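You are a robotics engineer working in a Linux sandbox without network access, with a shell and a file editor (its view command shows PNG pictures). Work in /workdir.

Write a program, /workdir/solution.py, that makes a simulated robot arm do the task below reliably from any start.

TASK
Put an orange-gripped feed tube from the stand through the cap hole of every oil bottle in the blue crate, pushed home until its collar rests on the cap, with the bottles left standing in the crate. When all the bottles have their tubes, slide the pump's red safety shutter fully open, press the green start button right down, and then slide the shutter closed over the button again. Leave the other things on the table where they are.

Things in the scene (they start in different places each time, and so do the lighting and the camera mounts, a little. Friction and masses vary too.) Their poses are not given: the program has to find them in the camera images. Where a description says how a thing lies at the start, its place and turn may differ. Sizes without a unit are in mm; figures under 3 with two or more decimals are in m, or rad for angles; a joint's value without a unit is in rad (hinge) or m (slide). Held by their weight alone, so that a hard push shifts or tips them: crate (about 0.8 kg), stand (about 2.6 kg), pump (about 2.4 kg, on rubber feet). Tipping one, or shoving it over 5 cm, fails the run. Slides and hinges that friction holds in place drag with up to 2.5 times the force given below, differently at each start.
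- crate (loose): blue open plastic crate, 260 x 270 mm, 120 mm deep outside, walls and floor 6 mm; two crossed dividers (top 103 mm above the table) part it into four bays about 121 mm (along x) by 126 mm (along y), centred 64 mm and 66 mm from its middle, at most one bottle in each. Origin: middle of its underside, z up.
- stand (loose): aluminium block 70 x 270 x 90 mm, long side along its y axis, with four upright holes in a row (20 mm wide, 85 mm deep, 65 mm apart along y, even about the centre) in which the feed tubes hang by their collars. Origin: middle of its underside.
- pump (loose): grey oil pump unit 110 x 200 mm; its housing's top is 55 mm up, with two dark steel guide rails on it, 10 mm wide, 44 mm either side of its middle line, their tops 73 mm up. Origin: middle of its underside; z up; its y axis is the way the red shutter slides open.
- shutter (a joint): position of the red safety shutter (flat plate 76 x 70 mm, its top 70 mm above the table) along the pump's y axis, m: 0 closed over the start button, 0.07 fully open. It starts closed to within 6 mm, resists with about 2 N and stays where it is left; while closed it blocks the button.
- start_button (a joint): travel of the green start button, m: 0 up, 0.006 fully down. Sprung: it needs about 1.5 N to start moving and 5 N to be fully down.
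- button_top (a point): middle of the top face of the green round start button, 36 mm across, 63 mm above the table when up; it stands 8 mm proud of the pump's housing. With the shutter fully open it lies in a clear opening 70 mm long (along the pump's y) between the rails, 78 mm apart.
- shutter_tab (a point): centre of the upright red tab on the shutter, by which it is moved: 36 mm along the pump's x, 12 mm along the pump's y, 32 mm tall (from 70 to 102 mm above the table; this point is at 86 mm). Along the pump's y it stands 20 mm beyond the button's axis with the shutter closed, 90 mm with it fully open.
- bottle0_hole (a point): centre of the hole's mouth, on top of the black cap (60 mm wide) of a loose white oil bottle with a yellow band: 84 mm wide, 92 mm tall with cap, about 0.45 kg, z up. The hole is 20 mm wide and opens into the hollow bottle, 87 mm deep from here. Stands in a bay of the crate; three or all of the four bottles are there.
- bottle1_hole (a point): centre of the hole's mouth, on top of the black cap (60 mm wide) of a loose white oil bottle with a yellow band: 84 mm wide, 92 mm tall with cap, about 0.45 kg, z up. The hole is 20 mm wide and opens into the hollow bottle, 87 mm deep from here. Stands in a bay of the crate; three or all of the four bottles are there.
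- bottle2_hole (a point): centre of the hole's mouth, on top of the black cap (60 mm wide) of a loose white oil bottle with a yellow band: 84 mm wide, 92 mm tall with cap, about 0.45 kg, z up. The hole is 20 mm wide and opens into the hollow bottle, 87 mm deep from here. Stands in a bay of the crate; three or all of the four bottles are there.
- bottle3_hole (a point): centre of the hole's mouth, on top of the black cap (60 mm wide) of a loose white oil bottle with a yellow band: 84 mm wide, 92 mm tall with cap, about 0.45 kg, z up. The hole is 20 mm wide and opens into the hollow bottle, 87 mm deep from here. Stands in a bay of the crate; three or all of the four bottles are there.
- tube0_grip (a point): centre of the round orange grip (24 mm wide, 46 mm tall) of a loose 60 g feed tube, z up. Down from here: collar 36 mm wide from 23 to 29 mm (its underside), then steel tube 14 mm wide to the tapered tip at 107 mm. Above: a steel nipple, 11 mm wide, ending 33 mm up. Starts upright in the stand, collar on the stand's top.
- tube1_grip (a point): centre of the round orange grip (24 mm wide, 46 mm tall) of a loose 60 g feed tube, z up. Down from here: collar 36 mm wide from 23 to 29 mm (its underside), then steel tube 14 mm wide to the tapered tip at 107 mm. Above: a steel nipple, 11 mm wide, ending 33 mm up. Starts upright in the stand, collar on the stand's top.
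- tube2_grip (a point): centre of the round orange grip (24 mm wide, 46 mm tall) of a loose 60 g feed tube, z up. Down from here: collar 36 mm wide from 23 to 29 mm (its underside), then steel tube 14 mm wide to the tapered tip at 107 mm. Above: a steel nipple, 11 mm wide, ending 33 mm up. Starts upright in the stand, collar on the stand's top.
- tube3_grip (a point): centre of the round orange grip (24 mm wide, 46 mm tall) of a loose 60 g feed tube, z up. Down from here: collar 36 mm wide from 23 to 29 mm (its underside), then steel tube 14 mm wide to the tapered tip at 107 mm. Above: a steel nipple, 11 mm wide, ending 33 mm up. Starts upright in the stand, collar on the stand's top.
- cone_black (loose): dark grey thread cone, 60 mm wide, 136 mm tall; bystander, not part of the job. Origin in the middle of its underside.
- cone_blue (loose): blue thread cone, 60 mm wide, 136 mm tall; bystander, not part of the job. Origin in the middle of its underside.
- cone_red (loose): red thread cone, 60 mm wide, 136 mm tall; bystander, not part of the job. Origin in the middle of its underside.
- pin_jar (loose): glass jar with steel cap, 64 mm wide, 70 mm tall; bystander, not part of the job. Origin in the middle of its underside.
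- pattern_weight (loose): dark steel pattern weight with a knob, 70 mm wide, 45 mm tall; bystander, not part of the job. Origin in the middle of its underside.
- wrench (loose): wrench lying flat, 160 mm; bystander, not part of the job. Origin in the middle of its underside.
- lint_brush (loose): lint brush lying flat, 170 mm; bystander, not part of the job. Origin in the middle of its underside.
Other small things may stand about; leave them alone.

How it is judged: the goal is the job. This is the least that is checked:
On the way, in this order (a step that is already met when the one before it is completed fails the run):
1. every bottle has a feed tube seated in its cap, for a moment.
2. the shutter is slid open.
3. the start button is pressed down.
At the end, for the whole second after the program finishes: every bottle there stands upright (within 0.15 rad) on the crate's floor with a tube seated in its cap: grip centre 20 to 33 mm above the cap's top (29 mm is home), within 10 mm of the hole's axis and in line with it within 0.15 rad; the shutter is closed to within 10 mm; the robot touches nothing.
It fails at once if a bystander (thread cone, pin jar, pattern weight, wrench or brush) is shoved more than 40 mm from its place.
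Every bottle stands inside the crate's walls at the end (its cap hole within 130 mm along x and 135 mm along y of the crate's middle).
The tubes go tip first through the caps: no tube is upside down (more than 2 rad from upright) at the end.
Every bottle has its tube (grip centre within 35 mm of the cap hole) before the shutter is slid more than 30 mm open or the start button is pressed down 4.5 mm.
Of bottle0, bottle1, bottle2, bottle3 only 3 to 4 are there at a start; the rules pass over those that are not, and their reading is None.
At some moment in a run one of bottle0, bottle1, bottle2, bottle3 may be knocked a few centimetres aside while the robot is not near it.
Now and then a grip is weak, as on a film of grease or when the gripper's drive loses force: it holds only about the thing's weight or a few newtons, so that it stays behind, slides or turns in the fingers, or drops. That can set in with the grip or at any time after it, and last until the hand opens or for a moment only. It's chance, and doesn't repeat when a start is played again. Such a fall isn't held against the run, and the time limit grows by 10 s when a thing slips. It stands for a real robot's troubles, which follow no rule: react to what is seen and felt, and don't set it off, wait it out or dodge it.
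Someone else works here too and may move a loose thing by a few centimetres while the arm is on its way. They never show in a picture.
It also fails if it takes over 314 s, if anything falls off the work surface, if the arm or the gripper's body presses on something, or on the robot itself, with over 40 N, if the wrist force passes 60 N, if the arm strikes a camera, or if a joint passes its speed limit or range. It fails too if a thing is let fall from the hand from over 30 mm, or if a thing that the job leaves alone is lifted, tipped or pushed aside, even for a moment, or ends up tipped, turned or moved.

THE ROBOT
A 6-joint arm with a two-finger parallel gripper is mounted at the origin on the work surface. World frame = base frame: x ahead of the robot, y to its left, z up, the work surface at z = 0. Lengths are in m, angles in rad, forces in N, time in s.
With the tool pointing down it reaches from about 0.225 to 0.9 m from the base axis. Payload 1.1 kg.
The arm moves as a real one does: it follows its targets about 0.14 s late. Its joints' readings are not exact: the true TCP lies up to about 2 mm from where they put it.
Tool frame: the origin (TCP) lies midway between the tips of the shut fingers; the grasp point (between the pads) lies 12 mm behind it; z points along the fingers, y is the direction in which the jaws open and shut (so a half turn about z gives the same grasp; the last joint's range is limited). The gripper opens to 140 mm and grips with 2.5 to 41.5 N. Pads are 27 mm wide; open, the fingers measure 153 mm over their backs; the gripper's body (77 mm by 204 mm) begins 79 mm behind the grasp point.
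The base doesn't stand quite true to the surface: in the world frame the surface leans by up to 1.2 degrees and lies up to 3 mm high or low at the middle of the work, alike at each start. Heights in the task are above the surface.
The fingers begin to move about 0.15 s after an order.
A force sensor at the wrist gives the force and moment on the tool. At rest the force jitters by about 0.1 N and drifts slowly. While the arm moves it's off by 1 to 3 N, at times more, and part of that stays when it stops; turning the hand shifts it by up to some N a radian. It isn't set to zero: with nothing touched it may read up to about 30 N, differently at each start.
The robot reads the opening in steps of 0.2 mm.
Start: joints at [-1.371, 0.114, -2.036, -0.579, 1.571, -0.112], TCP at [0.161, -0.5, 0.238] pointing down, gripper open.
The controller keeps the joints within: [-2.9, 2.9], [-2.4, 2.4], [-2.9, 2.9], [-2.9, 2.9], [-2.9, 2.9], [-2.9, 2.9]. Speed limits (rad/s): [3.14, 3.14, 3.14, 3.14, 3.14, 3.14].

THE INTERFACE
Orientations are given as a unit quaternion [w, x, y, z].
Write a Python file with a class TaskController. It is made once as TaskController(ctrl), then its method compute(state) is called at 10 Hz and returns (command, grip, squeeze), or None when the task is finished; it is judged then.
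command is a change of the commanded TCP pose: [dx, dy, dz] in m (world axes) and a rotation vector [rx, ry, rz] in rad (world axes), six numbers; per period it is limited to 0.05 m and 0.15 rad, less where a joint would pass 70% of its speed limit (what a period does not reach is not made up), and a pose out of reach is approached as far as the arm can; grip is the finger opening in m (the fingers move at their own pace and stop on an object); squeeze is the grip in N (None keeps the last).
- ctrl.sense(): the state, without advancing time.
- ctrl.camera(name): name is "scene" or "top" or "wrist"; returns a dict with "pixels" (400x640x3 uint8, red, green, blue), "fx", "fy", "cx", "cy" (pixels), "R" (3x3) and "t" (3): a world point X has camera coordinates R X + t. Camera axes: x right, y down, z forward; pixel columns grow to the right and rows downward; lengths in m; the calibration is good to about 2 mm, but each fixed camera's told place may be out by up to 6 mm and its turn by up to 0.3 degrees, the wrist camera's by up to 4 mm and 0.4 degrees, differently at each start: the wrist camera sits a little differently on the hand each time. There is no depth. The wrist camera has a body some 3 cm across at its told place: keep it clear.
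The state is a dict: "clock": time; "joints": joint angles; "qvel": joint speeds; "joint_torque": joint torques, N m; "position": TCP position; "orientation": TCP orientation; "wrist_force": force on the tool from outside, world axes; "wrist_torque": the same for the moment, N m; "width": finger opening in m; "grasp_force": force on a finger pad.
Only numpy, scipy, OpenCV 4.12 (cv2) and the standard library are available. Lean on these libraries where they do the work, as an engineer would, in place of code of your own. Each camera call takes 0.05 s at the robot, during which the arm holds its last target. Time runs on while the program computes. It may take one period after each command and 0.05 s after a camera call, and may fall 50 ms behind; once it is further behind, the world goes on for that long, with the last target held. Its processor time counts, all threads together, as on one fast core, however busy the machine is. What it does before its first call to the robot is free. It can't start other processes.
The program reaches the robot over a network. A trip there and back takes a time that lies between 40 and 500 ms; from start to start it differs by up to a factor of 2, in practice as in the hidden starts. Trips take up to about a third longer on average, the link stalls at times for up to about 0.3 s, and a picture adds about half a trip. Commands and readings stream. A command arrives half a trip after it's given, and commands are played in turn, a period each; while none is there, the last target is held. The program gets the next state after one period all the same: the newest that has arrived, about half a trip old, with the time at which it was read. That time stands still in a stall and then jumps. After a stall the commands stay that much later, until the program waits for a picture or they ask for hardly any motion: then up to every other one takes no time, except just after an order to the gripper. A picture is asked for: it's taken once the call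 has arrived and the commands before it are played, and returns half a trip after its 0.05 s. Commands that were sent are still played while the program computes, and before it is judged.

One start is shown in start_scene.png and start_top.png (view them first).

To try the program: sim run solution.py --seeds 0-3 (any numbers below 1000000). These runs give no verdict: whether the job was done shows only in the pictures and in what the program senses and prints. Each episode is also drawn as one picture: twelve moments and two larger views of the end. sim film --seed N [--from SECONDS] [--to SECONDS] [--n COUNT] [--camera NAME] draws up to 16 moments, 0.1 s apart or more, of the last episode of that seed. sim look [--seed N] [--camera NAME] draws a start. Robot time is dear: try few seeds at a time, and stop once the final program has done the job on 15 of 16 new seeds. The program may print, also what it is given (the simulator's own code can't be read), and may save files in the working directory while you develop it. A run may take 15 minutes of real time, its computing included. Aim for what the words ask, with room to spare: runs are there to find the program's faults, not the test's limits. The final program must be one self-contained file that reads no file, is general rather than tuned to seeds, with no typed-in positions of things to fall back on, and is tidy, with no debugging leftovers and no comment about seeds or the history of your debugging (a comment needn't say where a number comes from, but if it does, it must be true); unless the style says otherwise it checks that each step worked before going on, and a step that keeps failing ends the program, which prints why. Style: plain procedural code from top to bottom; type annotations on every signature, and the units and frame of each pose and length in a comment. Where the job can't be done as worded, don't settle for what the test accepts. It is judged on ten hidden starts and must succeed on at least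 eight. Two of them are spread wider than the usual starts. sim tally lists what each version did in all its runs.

View /workdir/start_scene.png

View /workdir/start_top.png

```bash
cd /workdir; ls -la; sim --help; sim run --help; sim look --help; sim film --help; nproc; python3 -V
```

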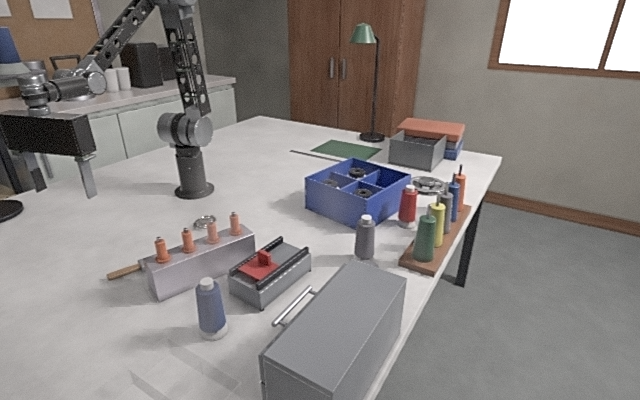

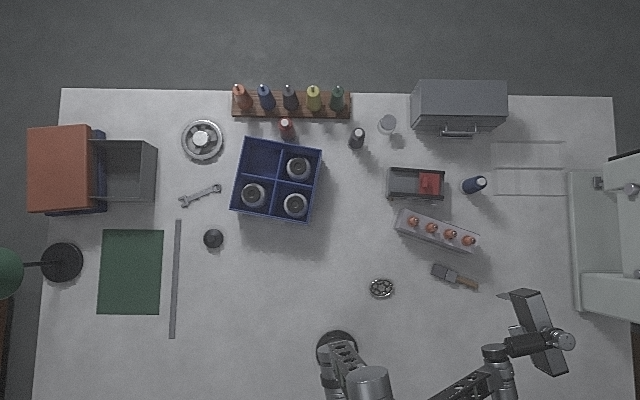

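```text
total 752
drwxr-xr-x  3 agent agent   4096 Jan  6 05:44 .
drwxr-xr-x 23 root  root    4096 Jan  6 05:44 ..
drwxr-xr-x  2 agent agent   4096 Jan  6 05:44 pics
-rw-r--r--  1 agent agent 376998 Jan  1  1970 start_scene.png
-rw-r--r--  1 agent agent 372992 Jan  1  1970 start_top.png
usage: sim [-h] {run,look,film,tally} ...

positional arguments:
  {run,look,film,tally}

options:
  -h, --help            show this help message and exit
usage: sim run [-h] [--seeds SEEDS] [--film] program

positional arguments:
  program

options:
  -h, --help     show this help message and exit
  --seeds SEEDS
  --film
usage: sim look [-h] [--seed SEED] [--camera CAMERA]

options:
  -h, --help       show this help message and exit
  --seed SEED
  --camera CAMERA
usage: sim film [-h] [--seed SEED] [--from START] [--to STOP] [--n N]
                [--camera CAMERA]

options:
  -h, --help       show this help message and exit
  --seed SEED
  --from START
  --to STOP
  --n N
  --camera CAMERA
4
Python 3.13.15
```

```bash
cd /workdir; for s in 1 2 3 4 5 6; do sim look --seed $s --camera top; done; sim look --seed 1 --camera wrist; sim look --seed 1 --camera scene; ls -la pics; sim tally
```

```text
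picture: /workdir/pics/look_1.png
picture: /workdir/pics/look_2.png
picture: /workdir/pics/look_3.png
picture: /workdir/pics/look_4.png
picture: /workdir/pics/look_5.png
picture: /workdir/pics/look_6.png
picture: /workdir/pics/look_7.png
picture: /workdir/pics/look_8.png
total 2912
drwxr-xr-x 2 agent agent   4096 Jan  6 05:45 .
drwxr-xr-x 3 agent agent   4096 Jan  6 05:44 ..
-rw-r--r-- 1 agent agent 382765 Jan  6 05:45 look_1.png
-rw-r--r-- 1 agent agent 382160 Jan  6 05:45 look_2.png
-rw-r--r-- 1 agent agent 377829 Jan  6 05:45 look_3.png
-rw-r--r-- 1 agent agent 379149 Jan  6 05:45 look_4.png
-rw-r--r-- 1 agent agent 380656 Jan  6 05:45 look_5.png
-rw-r--r-- 1 agent agent 375170 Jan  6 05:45 look_6.png
-rw-r--r-- 1 agent agent 301535 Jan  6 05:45 look_7.png
-rw-r--r-- 1 agent agent 378098 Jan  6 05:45 look_8.png
no runs yet
```

```bash
cd /workdir; python3 -c "
import cv2,numpy as np
I=[cv2.imread(f'pics/look_{i}.png') for i in range(1,9)]
print([i.shape for i in I])
cv2.imwrite('m.png',np.vstack([np.hstack(I[i:i+2]) for i in range(0,8,2)]))"
```

View /workdir/m.png

```text
[(400, 640, 3), (400, 640, 3), (400, 640, 3), (400, 640, 3), (400, 640, 3), (400, 640, 3), (400, 640, 3), (400, 640, 3)]
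```

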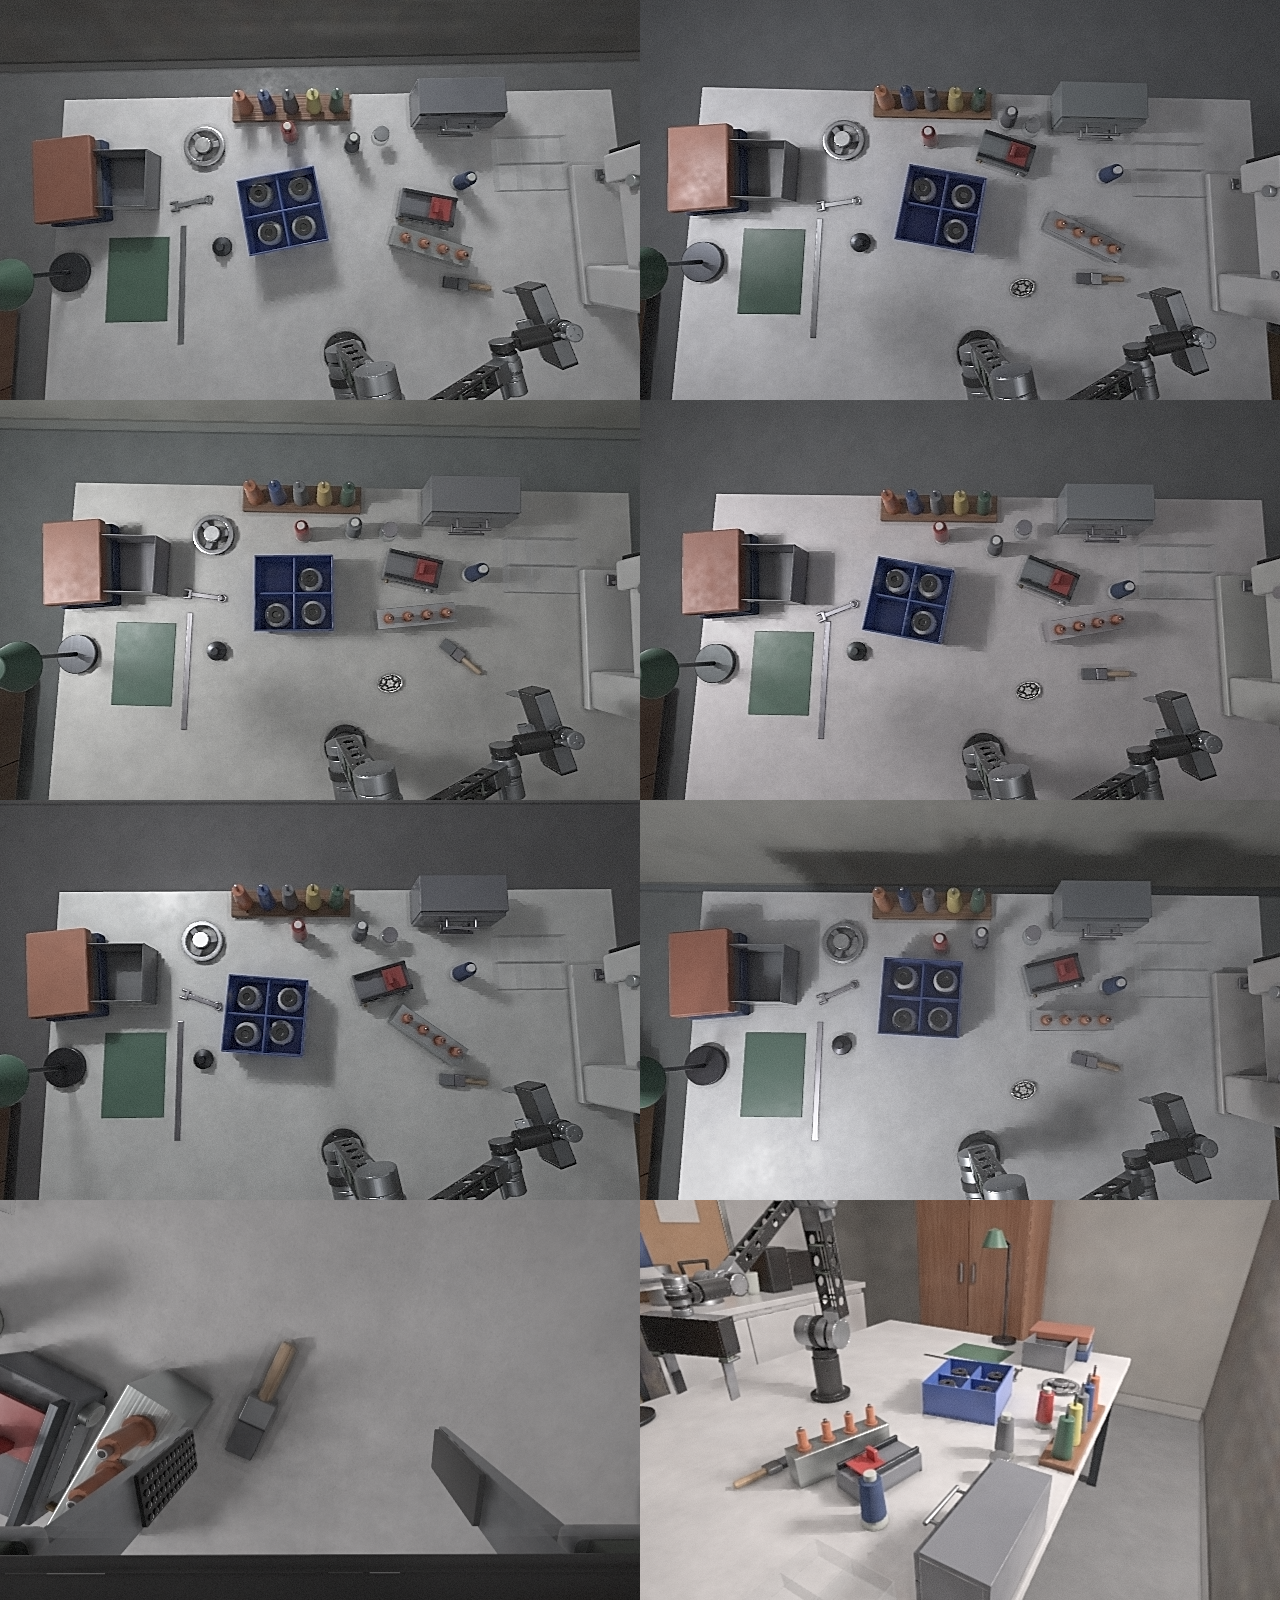

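```bash
cd /workdir; mkdir -p dev; cat > dev/p0.py <<'E'
import numpy as np, pickle, cv2
from scipy.spatial.transform import Rotation as Rot
np.set_printoptions(precision=4,suppress=True)
class TaskController:
    def __init__(s,ctrl):
        s.c=ctrl; s.n=0
        st=ctrl.sense(); print(st)
        q=st['orientation']; R=Rot.from_quat(q,scalar_first=True).as_matrix(); print(R)
        for n in ('top','scene','wrist'):
            c=ctrl.camera(n); print(n,{k:v for k,v in c.items() if k!='pixels'}, -np.array(c['R']).T@c['t'])
        C=-np.array(c['R']).T@c['t']
        print('cam in tool',R.T@(C-st['position']), R.T@np.array(c['R']).T)
    def compute(s,st):
        s.n+=1
        print(st['clock'],st['position'],st['width'],st['wrist_force'])
        if s.n>25: return None
        return ([0.01*(s.n<6),0,0.01*(s.n<6),0,0,0],0.03,10)
E
sim run dev/p0.py --seeds 1
```

```text
seed 1: ran (4.47 s)
  peaks (forces smoothed over 0.04 s; joint_speed as a share of its limit): {'wrist_N': 0.85, 'joint_speed': 0.09}
  printed:
    {'clock': 0.0, 'joints': array([-1.371 ,  0.1145, -2.037 , -0.5778,  1.5708, -0.112 ]), 'qvel': array([-0.0002,  0.0002, -0.001 , -0.0008,  0.001 ,  0.0012]), 'joint_torque': array([  0.0004, -12.7563,  10.2443,  -2.2002,   0.051 ,   0.0617]), 'position': array([ 0.1609, -0.4989,  0.2374]), 'orientation': array([-0.001 ,  0.8083, -0.5887, -0.0011]), 'wrist_force': array([ 1.2344, -8.1323, -3.6548]), 'wrist_torque': array([ 0.0238, -0.0019,  0.0196]), 'grasp_force': 0.0, 'width': 0.139535}
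    [[ 0.3068 -0.9518 -0.0006]
     [-0.9518 -0.3068  0.0028]
     [-0.0029 -0.0003 -1.    ]]
    top {'fx': 384.9170244783977, 'fy': 384.9170244783977, 'cx': 326.76459818657594, 'cy': 197.55107813651773, 'R': array([[-0.02  , -0.9998,  0.0002],
           [-0.9914,  0.0199, -0.1294],
           [ 0.1294, -0.0027, -0.9916]]), 't': array([0.0729, 0.5396, 1.3504])} [0.3618 0.0659 1.4089]
    scene {'fx': 381.4845008965828, 'fy': 381.4845008965828, 'cx': 317.86821535888475, 'cy': 197.34059057309773, 'R': array([[ 0.8701,  0.4927,  0.013 ],
           [ 0.2251, -0.3737, -0.8998],
           [-0.4385,  0.7858, -0.4361]]), 't': array([-0.4923, -0.018 ,  1.4729])} [ 1.0783 -0.9216  0.6325]
    wrist {'fx': 312.67610295048786, 'fy': 312.67610295048786, 'cx': 325.5391622009541, 'cy': 197.67625409214818, 'R': array([[-0.9521, -0.3059, -0.0003],
           [-0.2957,  0.9199,  0.2578],
           [-0.0786,  0.2455, -0.9662]]), 't': array([-0.0029,  0.4742,  0.5512])} [ 0.1808 -0.5724  0.4103]
    cam in tool [ 0.0755  0.0036 -0.1731] [[-0.0009 -0.9669 -0.255 ]
     [ 1.     -0.0009 -0.0002]
     [-0.0001 -0.255   0.9669]]
    0.55 [ 0.1609 -0.4989  0.2374] 0.139535 [ 1.2127 -8.1222 -3.422 ]
    0.6417 [ 0.1609 -0.4989  0.2374] 0.139535 [ 1.2152 -8.0318 -3.5669]
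    0.7417 [ 0.1616 -0.4987  0.2378] 0.139535 [ 0.3288 -7.8009 -4.8106]
    0.8417 [ 0.1676 -0.4988  0.2438] 0.134805 [ 0.6929 -7.8585 -3.7922]
    0.925 [ 0.1751 -0.4996  0.2522] 0.11954 [ 0.4249 -7.7659 -4.3877]
    1.0417 [ 0.1864 -0.4999  0.2638] 0.0946 [ 0.8059 -8.3906 -2.4983]
    1.1417 [ 0.1964 -0.4999  0.2738] 0.07288499999999999 [ 0.3071 -7.8395 -4.6364]
    1.2333 [ 0.2053 -0.5     0.2827] 0.05289 [ 1.4519 -7.5694 -3.1289]
    1.35 [ 0.2105 -0.5001  0.2882] 0.032895 [ 1.5356 -8.169  -2.9459]
    1.4417 [ 0.2109 -0.4995  0.2881] 0.030529999999999998 [ 1.5605 -7.8632 -3.6124]
    1.55 [ 0.2109 -0.4994  0.2881] 0.0301 [ 1.3614 -8.1061 -3.402 ]
    1.6417 [ 0.2109 -0.4995  0.2882] 0.0301 [ 1.2335 -7.7776 -3.5402]
    1.7417 [ 0.2109 -0.4996  0.2883] 0.0301 [ 1.1326 -8.1217 -3.5093]
    1.85 [ 0.211  -0.4996  0.2884] 0.0301 [ 1.2403 -7.966  -3.2816]
    1.9333 [ 0.211  -0.4996  0.2884] 0.0301 [ 1.2919 -8.1848 -3.6663]
    2.0417 [ 0.211  -0.4997  0.2885] 0.0301 [ 1.1908 -7.958  -3.4497]
    2.15 [ 0.211  -0.4997  0.2885] 0.0301 [ 1.1423 -8.0364 -3.4936]
    2.2417 [ 0.211  -0.4997  0.2885] 0.0301 [ 1.2869 -8.1495 -3.4029]
    2.35 [ 0.211  -0.4997  0.2885] 0.0301 [ 1.2154 -8.1257 -3.5187]
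    2.425 [ 0.211  -0.4997  0.2885] 0.0301 [ 1.3709 -8.1275 -3.6471]
    2.5417 [ 0.211  -0.4997  0.2885] 0.0301 [ 1.1796 -7.9466 -3.5603]
    2.6333 [ 0.211  -0.4997  0.2885] 0.0301 [ 1.1482 -8.1403 -3.489 ]
    2.7417 [ 0.211  -0.4997  0.2885] 0.0301 [ 1.2009 -8.2402 -3.6303]
    2.8417 [ 0.211  -0.4997  0.2885] 0.0301 [ 1.1533 -7.9743 -3.4803]
    2.9333 [ 0.211  -0.4997  0.2885] 0.0301 [ 1.081  -8.0793 -3.4029]
    3.05 [ 0.211  -0.4997  0.2885] 0.0301 [ 1.1859 -8.0484 -3.4759]
seed 1 drawn, picture: /workdir/pics/film_1_1.png
1 run
```

```bash
cd /workdir; cat > dev/p1.py <<'E'
import numpy as np, pickle, cv2
from scipy.spatial.transform import Rotation as Rot
np.set_printoptions(precision=4,suppress=True)
def bp(c,uv,z):
    R=np.array(c['R']);C=-R.T@c['t'];d=R.T@np.array([(uv[0]-c['cx'])/c['fx'],(uv[1]-c['cy'])/c['fy'],1]);return C+d*(z-C[2])/d[2]
def down(y): return Rot.from_euler('z',y)*Rot.from_euler('x',np.pi)
class TaskController:
    def __init__(s,ctrl):
        s.c=ctrl; s.st=ctrl.sense(); s.p=s.st['position'].copy(); s.R=Rot.from_quat(s.st['orientation'],scalar_first=True); s.g=s.run(); s.w=0.06; s.log=[]
    def move(s,p,R,v=0.25):
        p=np.array(p);dp=p-s.p;dr=(R*s.R.inv()).as_rotvec();n=int(max(np.linalg.norm(dp)/v,np.linalg.norm(dr)/0.9)*15)+2
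        u=np.linspace(0,1,n+1);u=np.diff(u*u*(3-2*u))
        for k in u: yield (list(dp*k)+list(dr*k),s.w,20)
        s.p=p;s.R=R
        for k in range(5): yield ([0]*6,s.w,20)
    def snap(s,n='wrist'):
        c=s.c.camera(n); st=s.c.sense(); s.log.append((n,c,st)); print(n,st['clock'],st['position']-s.p,st['joints'],st['wrist_force']); return c
    def run(s):
        c=s.snap('top'); s.snap('scene')
        cr=bp(c,(282,210),.12); sd=bp(c,(434,247),.12); pu=bp(c,(436,208),.07); print(cr,sd,pu)
        for P,ys in ((sd,(-1.57,-0.2,1.2)),(pu,(0,-1.5)),(cr,(0,1.5,-1.5))):
            for y in ys:
                yield from s.move([P[0],P[1],0.25],down(y)); s.snap()
            yield from s.move([P[0],P[1],0.18],down(y)); s.snap()
            yield from s.move([P[0],P[1],0.25],down(y))
        s.w=0
        yield from s.move([P[0],P[1],0.25],down(y)); s.snap();s.snap('top');s.snap('scene')
        pickle.dump(s.log,open('/workdir/dev/p1.pkl','wb'))
    def compute(s,st):
        s.st=st
        return next(s.g,None)
E
sim run dev/p1.py --seeds 1; python3 -c "
import cv2,numpy as np,pickle
L=pickle.load(open('dev/p1.pkl','rb'))
I=[c['pixels'][...,::-1] for n,c,s in L if n=='wrist']
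cv2.imwrite('m.png',np.vstack([np.hstack(I[i:i+3]) for i in range(0,12,3)]))"
```

View /workdir/m.png

```text
seed 1: ran (38.72 s)
  peaks (forces smoothed over 0.04 s; joint_speed as a share of its limit): {'wrist_N': 0.84, 'joint_speed': 0.29}; upsets: ['bottle2 knocked at 37.3 s']
  printed:
    top 0.1417 [-0.  0. -0.] [-1.371   0.1145 -2.037  -0.5778  1.5708 -0.112 ] [ 1.2508 -8.152  -3.6746]
    scene 0.3333 [ 0.  0. -0.] [-1.371   0.1145 -2.037  -0.5778  1.5708 -0.112 ] [ 1.292  -8.2585 -3.8071]
    [0.4907 0.2137 0.12  ] [ 0.3572 -0.2904  0.12  ] [ 0.492  -0.3188  0.07  ]
    wrist 2.9917 [ 0.     -0.0009  0.0011] [-0.8107 -0.0496 -2.1678 -0.5493  1.5686  0.7597] [-0.0859 -8.4136 -3.8146]
    wrist 6.0917 [ 0.0003 -0.0009  0.0011] [-0.8121 -0.0495 -2.1679 -0.55    1.5721 -0.6121] [ 2.4629 -4.5114 -3.5772]
    wrist 9.325 [ 0.0001 -0.0008  0.0011] [-0.8128 -0.049  -2.166  -0.5454  1.5736 -2.0128] [-0.9918 -1.3285 -3.4717]
    wrist 10.6417 [ 0.0002 -0.0009  0.0014] [-0.8128  0.0743 -2.2736 -0.7769  1.5735 -2.0128] [-0.4912 -1.502  -3.5138]
    wrist 14.6667 [ 0.0001 -0.0008  0.0011] [-0.6768  0.2275 -1.8583 -0.5174  1.5723 -0.6767] [ 2.556  -3.7387 -3.6098]
    wrist 18.0 [ 0.0001 -0.0008  0.0011] [-0.6752  0.228  -1.8574 -0.5162  1.5685  0.8248] [ 0.5828 -8.2158 -3.5289]
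    wrist 19.3083 [ 0.0002 -0.0008  0.0014] [-0.6752  0.3245 -1.9479 -0.7038  1.5685  0.8248] [ 0.878  -8.8965 -3.4282]
    wrist 24.4333 [ 0.0002 -0.0008  0.0011] [ 0.2997  0.1178 -1.9931 -0.5427  1.5697  0.2998] [ 2.5352 -3.888  -3.7719]
    wrist 27.8 [ 0.0002 -0.0007  0.0011] [ 0.2983  0.1181 -1.9923 -0.5408  1.5733 -1.2017] [-1.8521 -1.5729 -3.9692]
    wrist 33.625 [ 0.0001 -0.0007  0.0011] [ 0.3005  0.119  -1.9901 -0.5374  1.5682  1.8006] [ 0.346  -8.5772 -3.3403]
    wrist 34.9583 [ 0.0003 -0.0007  0.0014] [ 0.3005  0.2258 -2.0861 -0.7408  1.5682  1.8006] [ 0.6082 -8.7001 -3.2066]
    wrist 36.9583 [ 0.0002 -0.0007  0.0011] [ 0.3006  0.119  -1.9901 -0.5374  1.5681  1.8006] [ 0.5198 -8.3884 -3.2897]
    top 37.1667 [ 0.0002 -0.0007  0.0011] [ 0.3006  0.119  -1.9901 -0.5374  1.5681  1.8006] [ 0.5069 -8.4466 -3.3651]
    scene 37.3583 [ 0.0002 -0.0007  0.0011] [ 0.3006  0.119  -1.9901 -0.5374  1.5681  1.8006] [ 0.3337 -8.5247 -3.3088]
seed 1 drawn, picture: /workdir/pics/film_2_1.png
1 run
```

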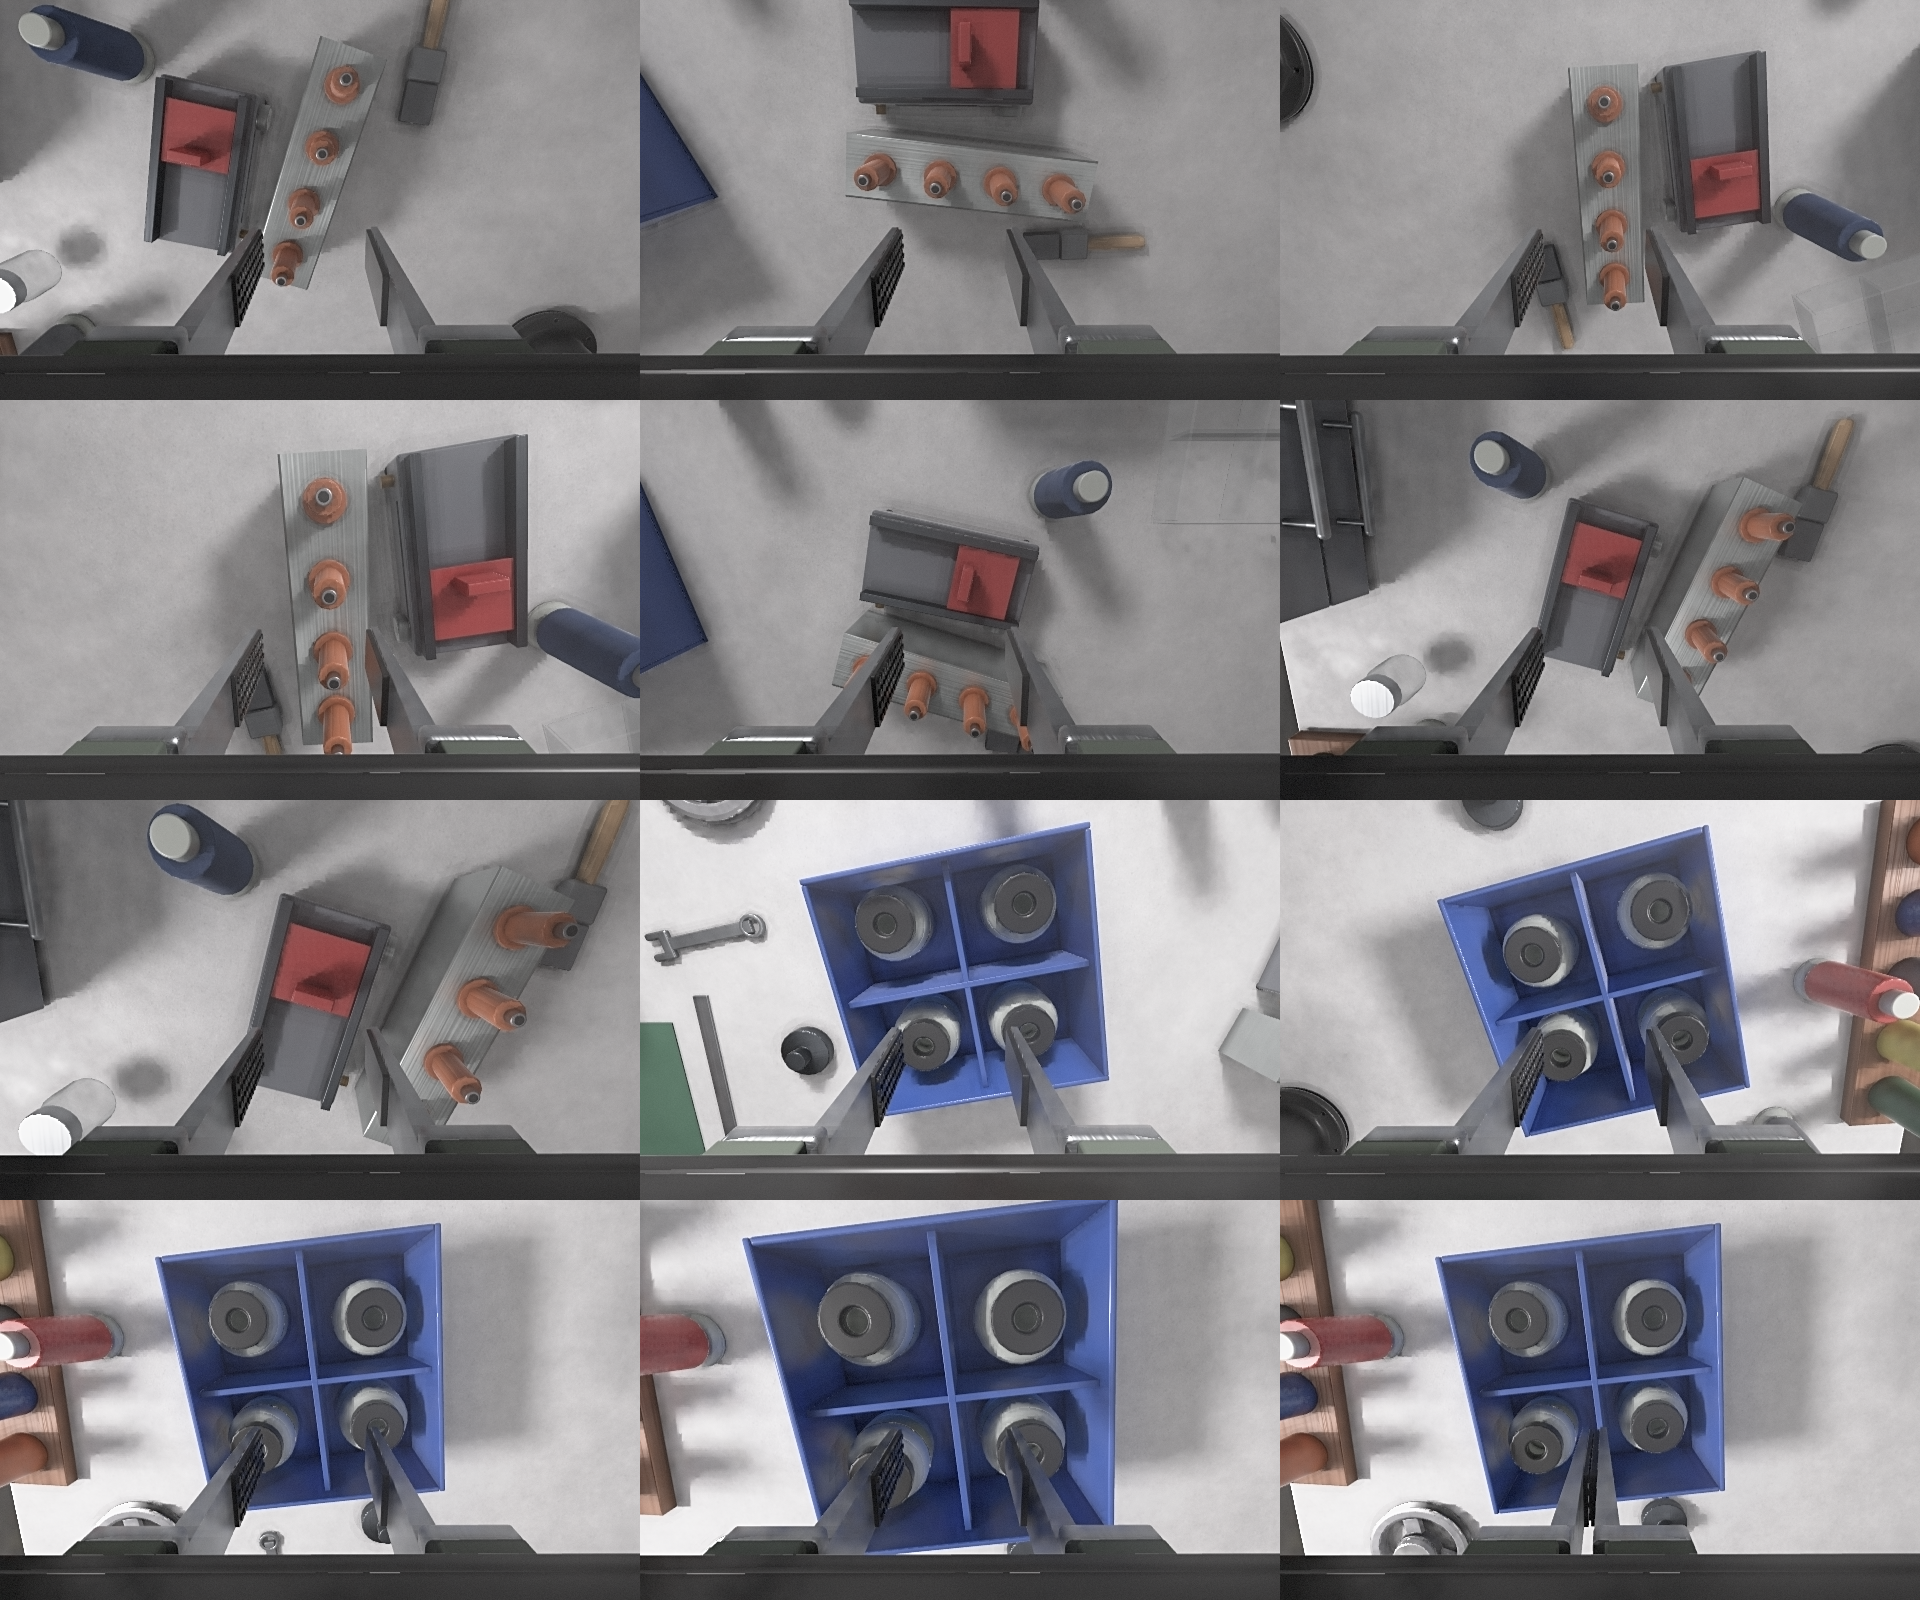

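```bash
cd /workdir; python3 -c "
import cv2,numpy as np,pickle
L=pickle.load(open('dev/p1.pkl','rb'))
I=[c['pixels'][...,::-1] for n,c,s in L if n=='wrist']
z=lambda i,x,y:cv2.resize(I[i][y:y+200,x:x+320],None,fx=3,fy=3,interpolation=cv2.INTER_CUBIC)
cv2.imwrite('m.png',np.vstack([np.hstack([z(3,230,50),z(1,180,50)]),np.hstack([z(10,140,40),z(11,170,80)]),np.hstack([z(4,180,70),z(6,220,80)])]))
"
```

View /workdir/m.png

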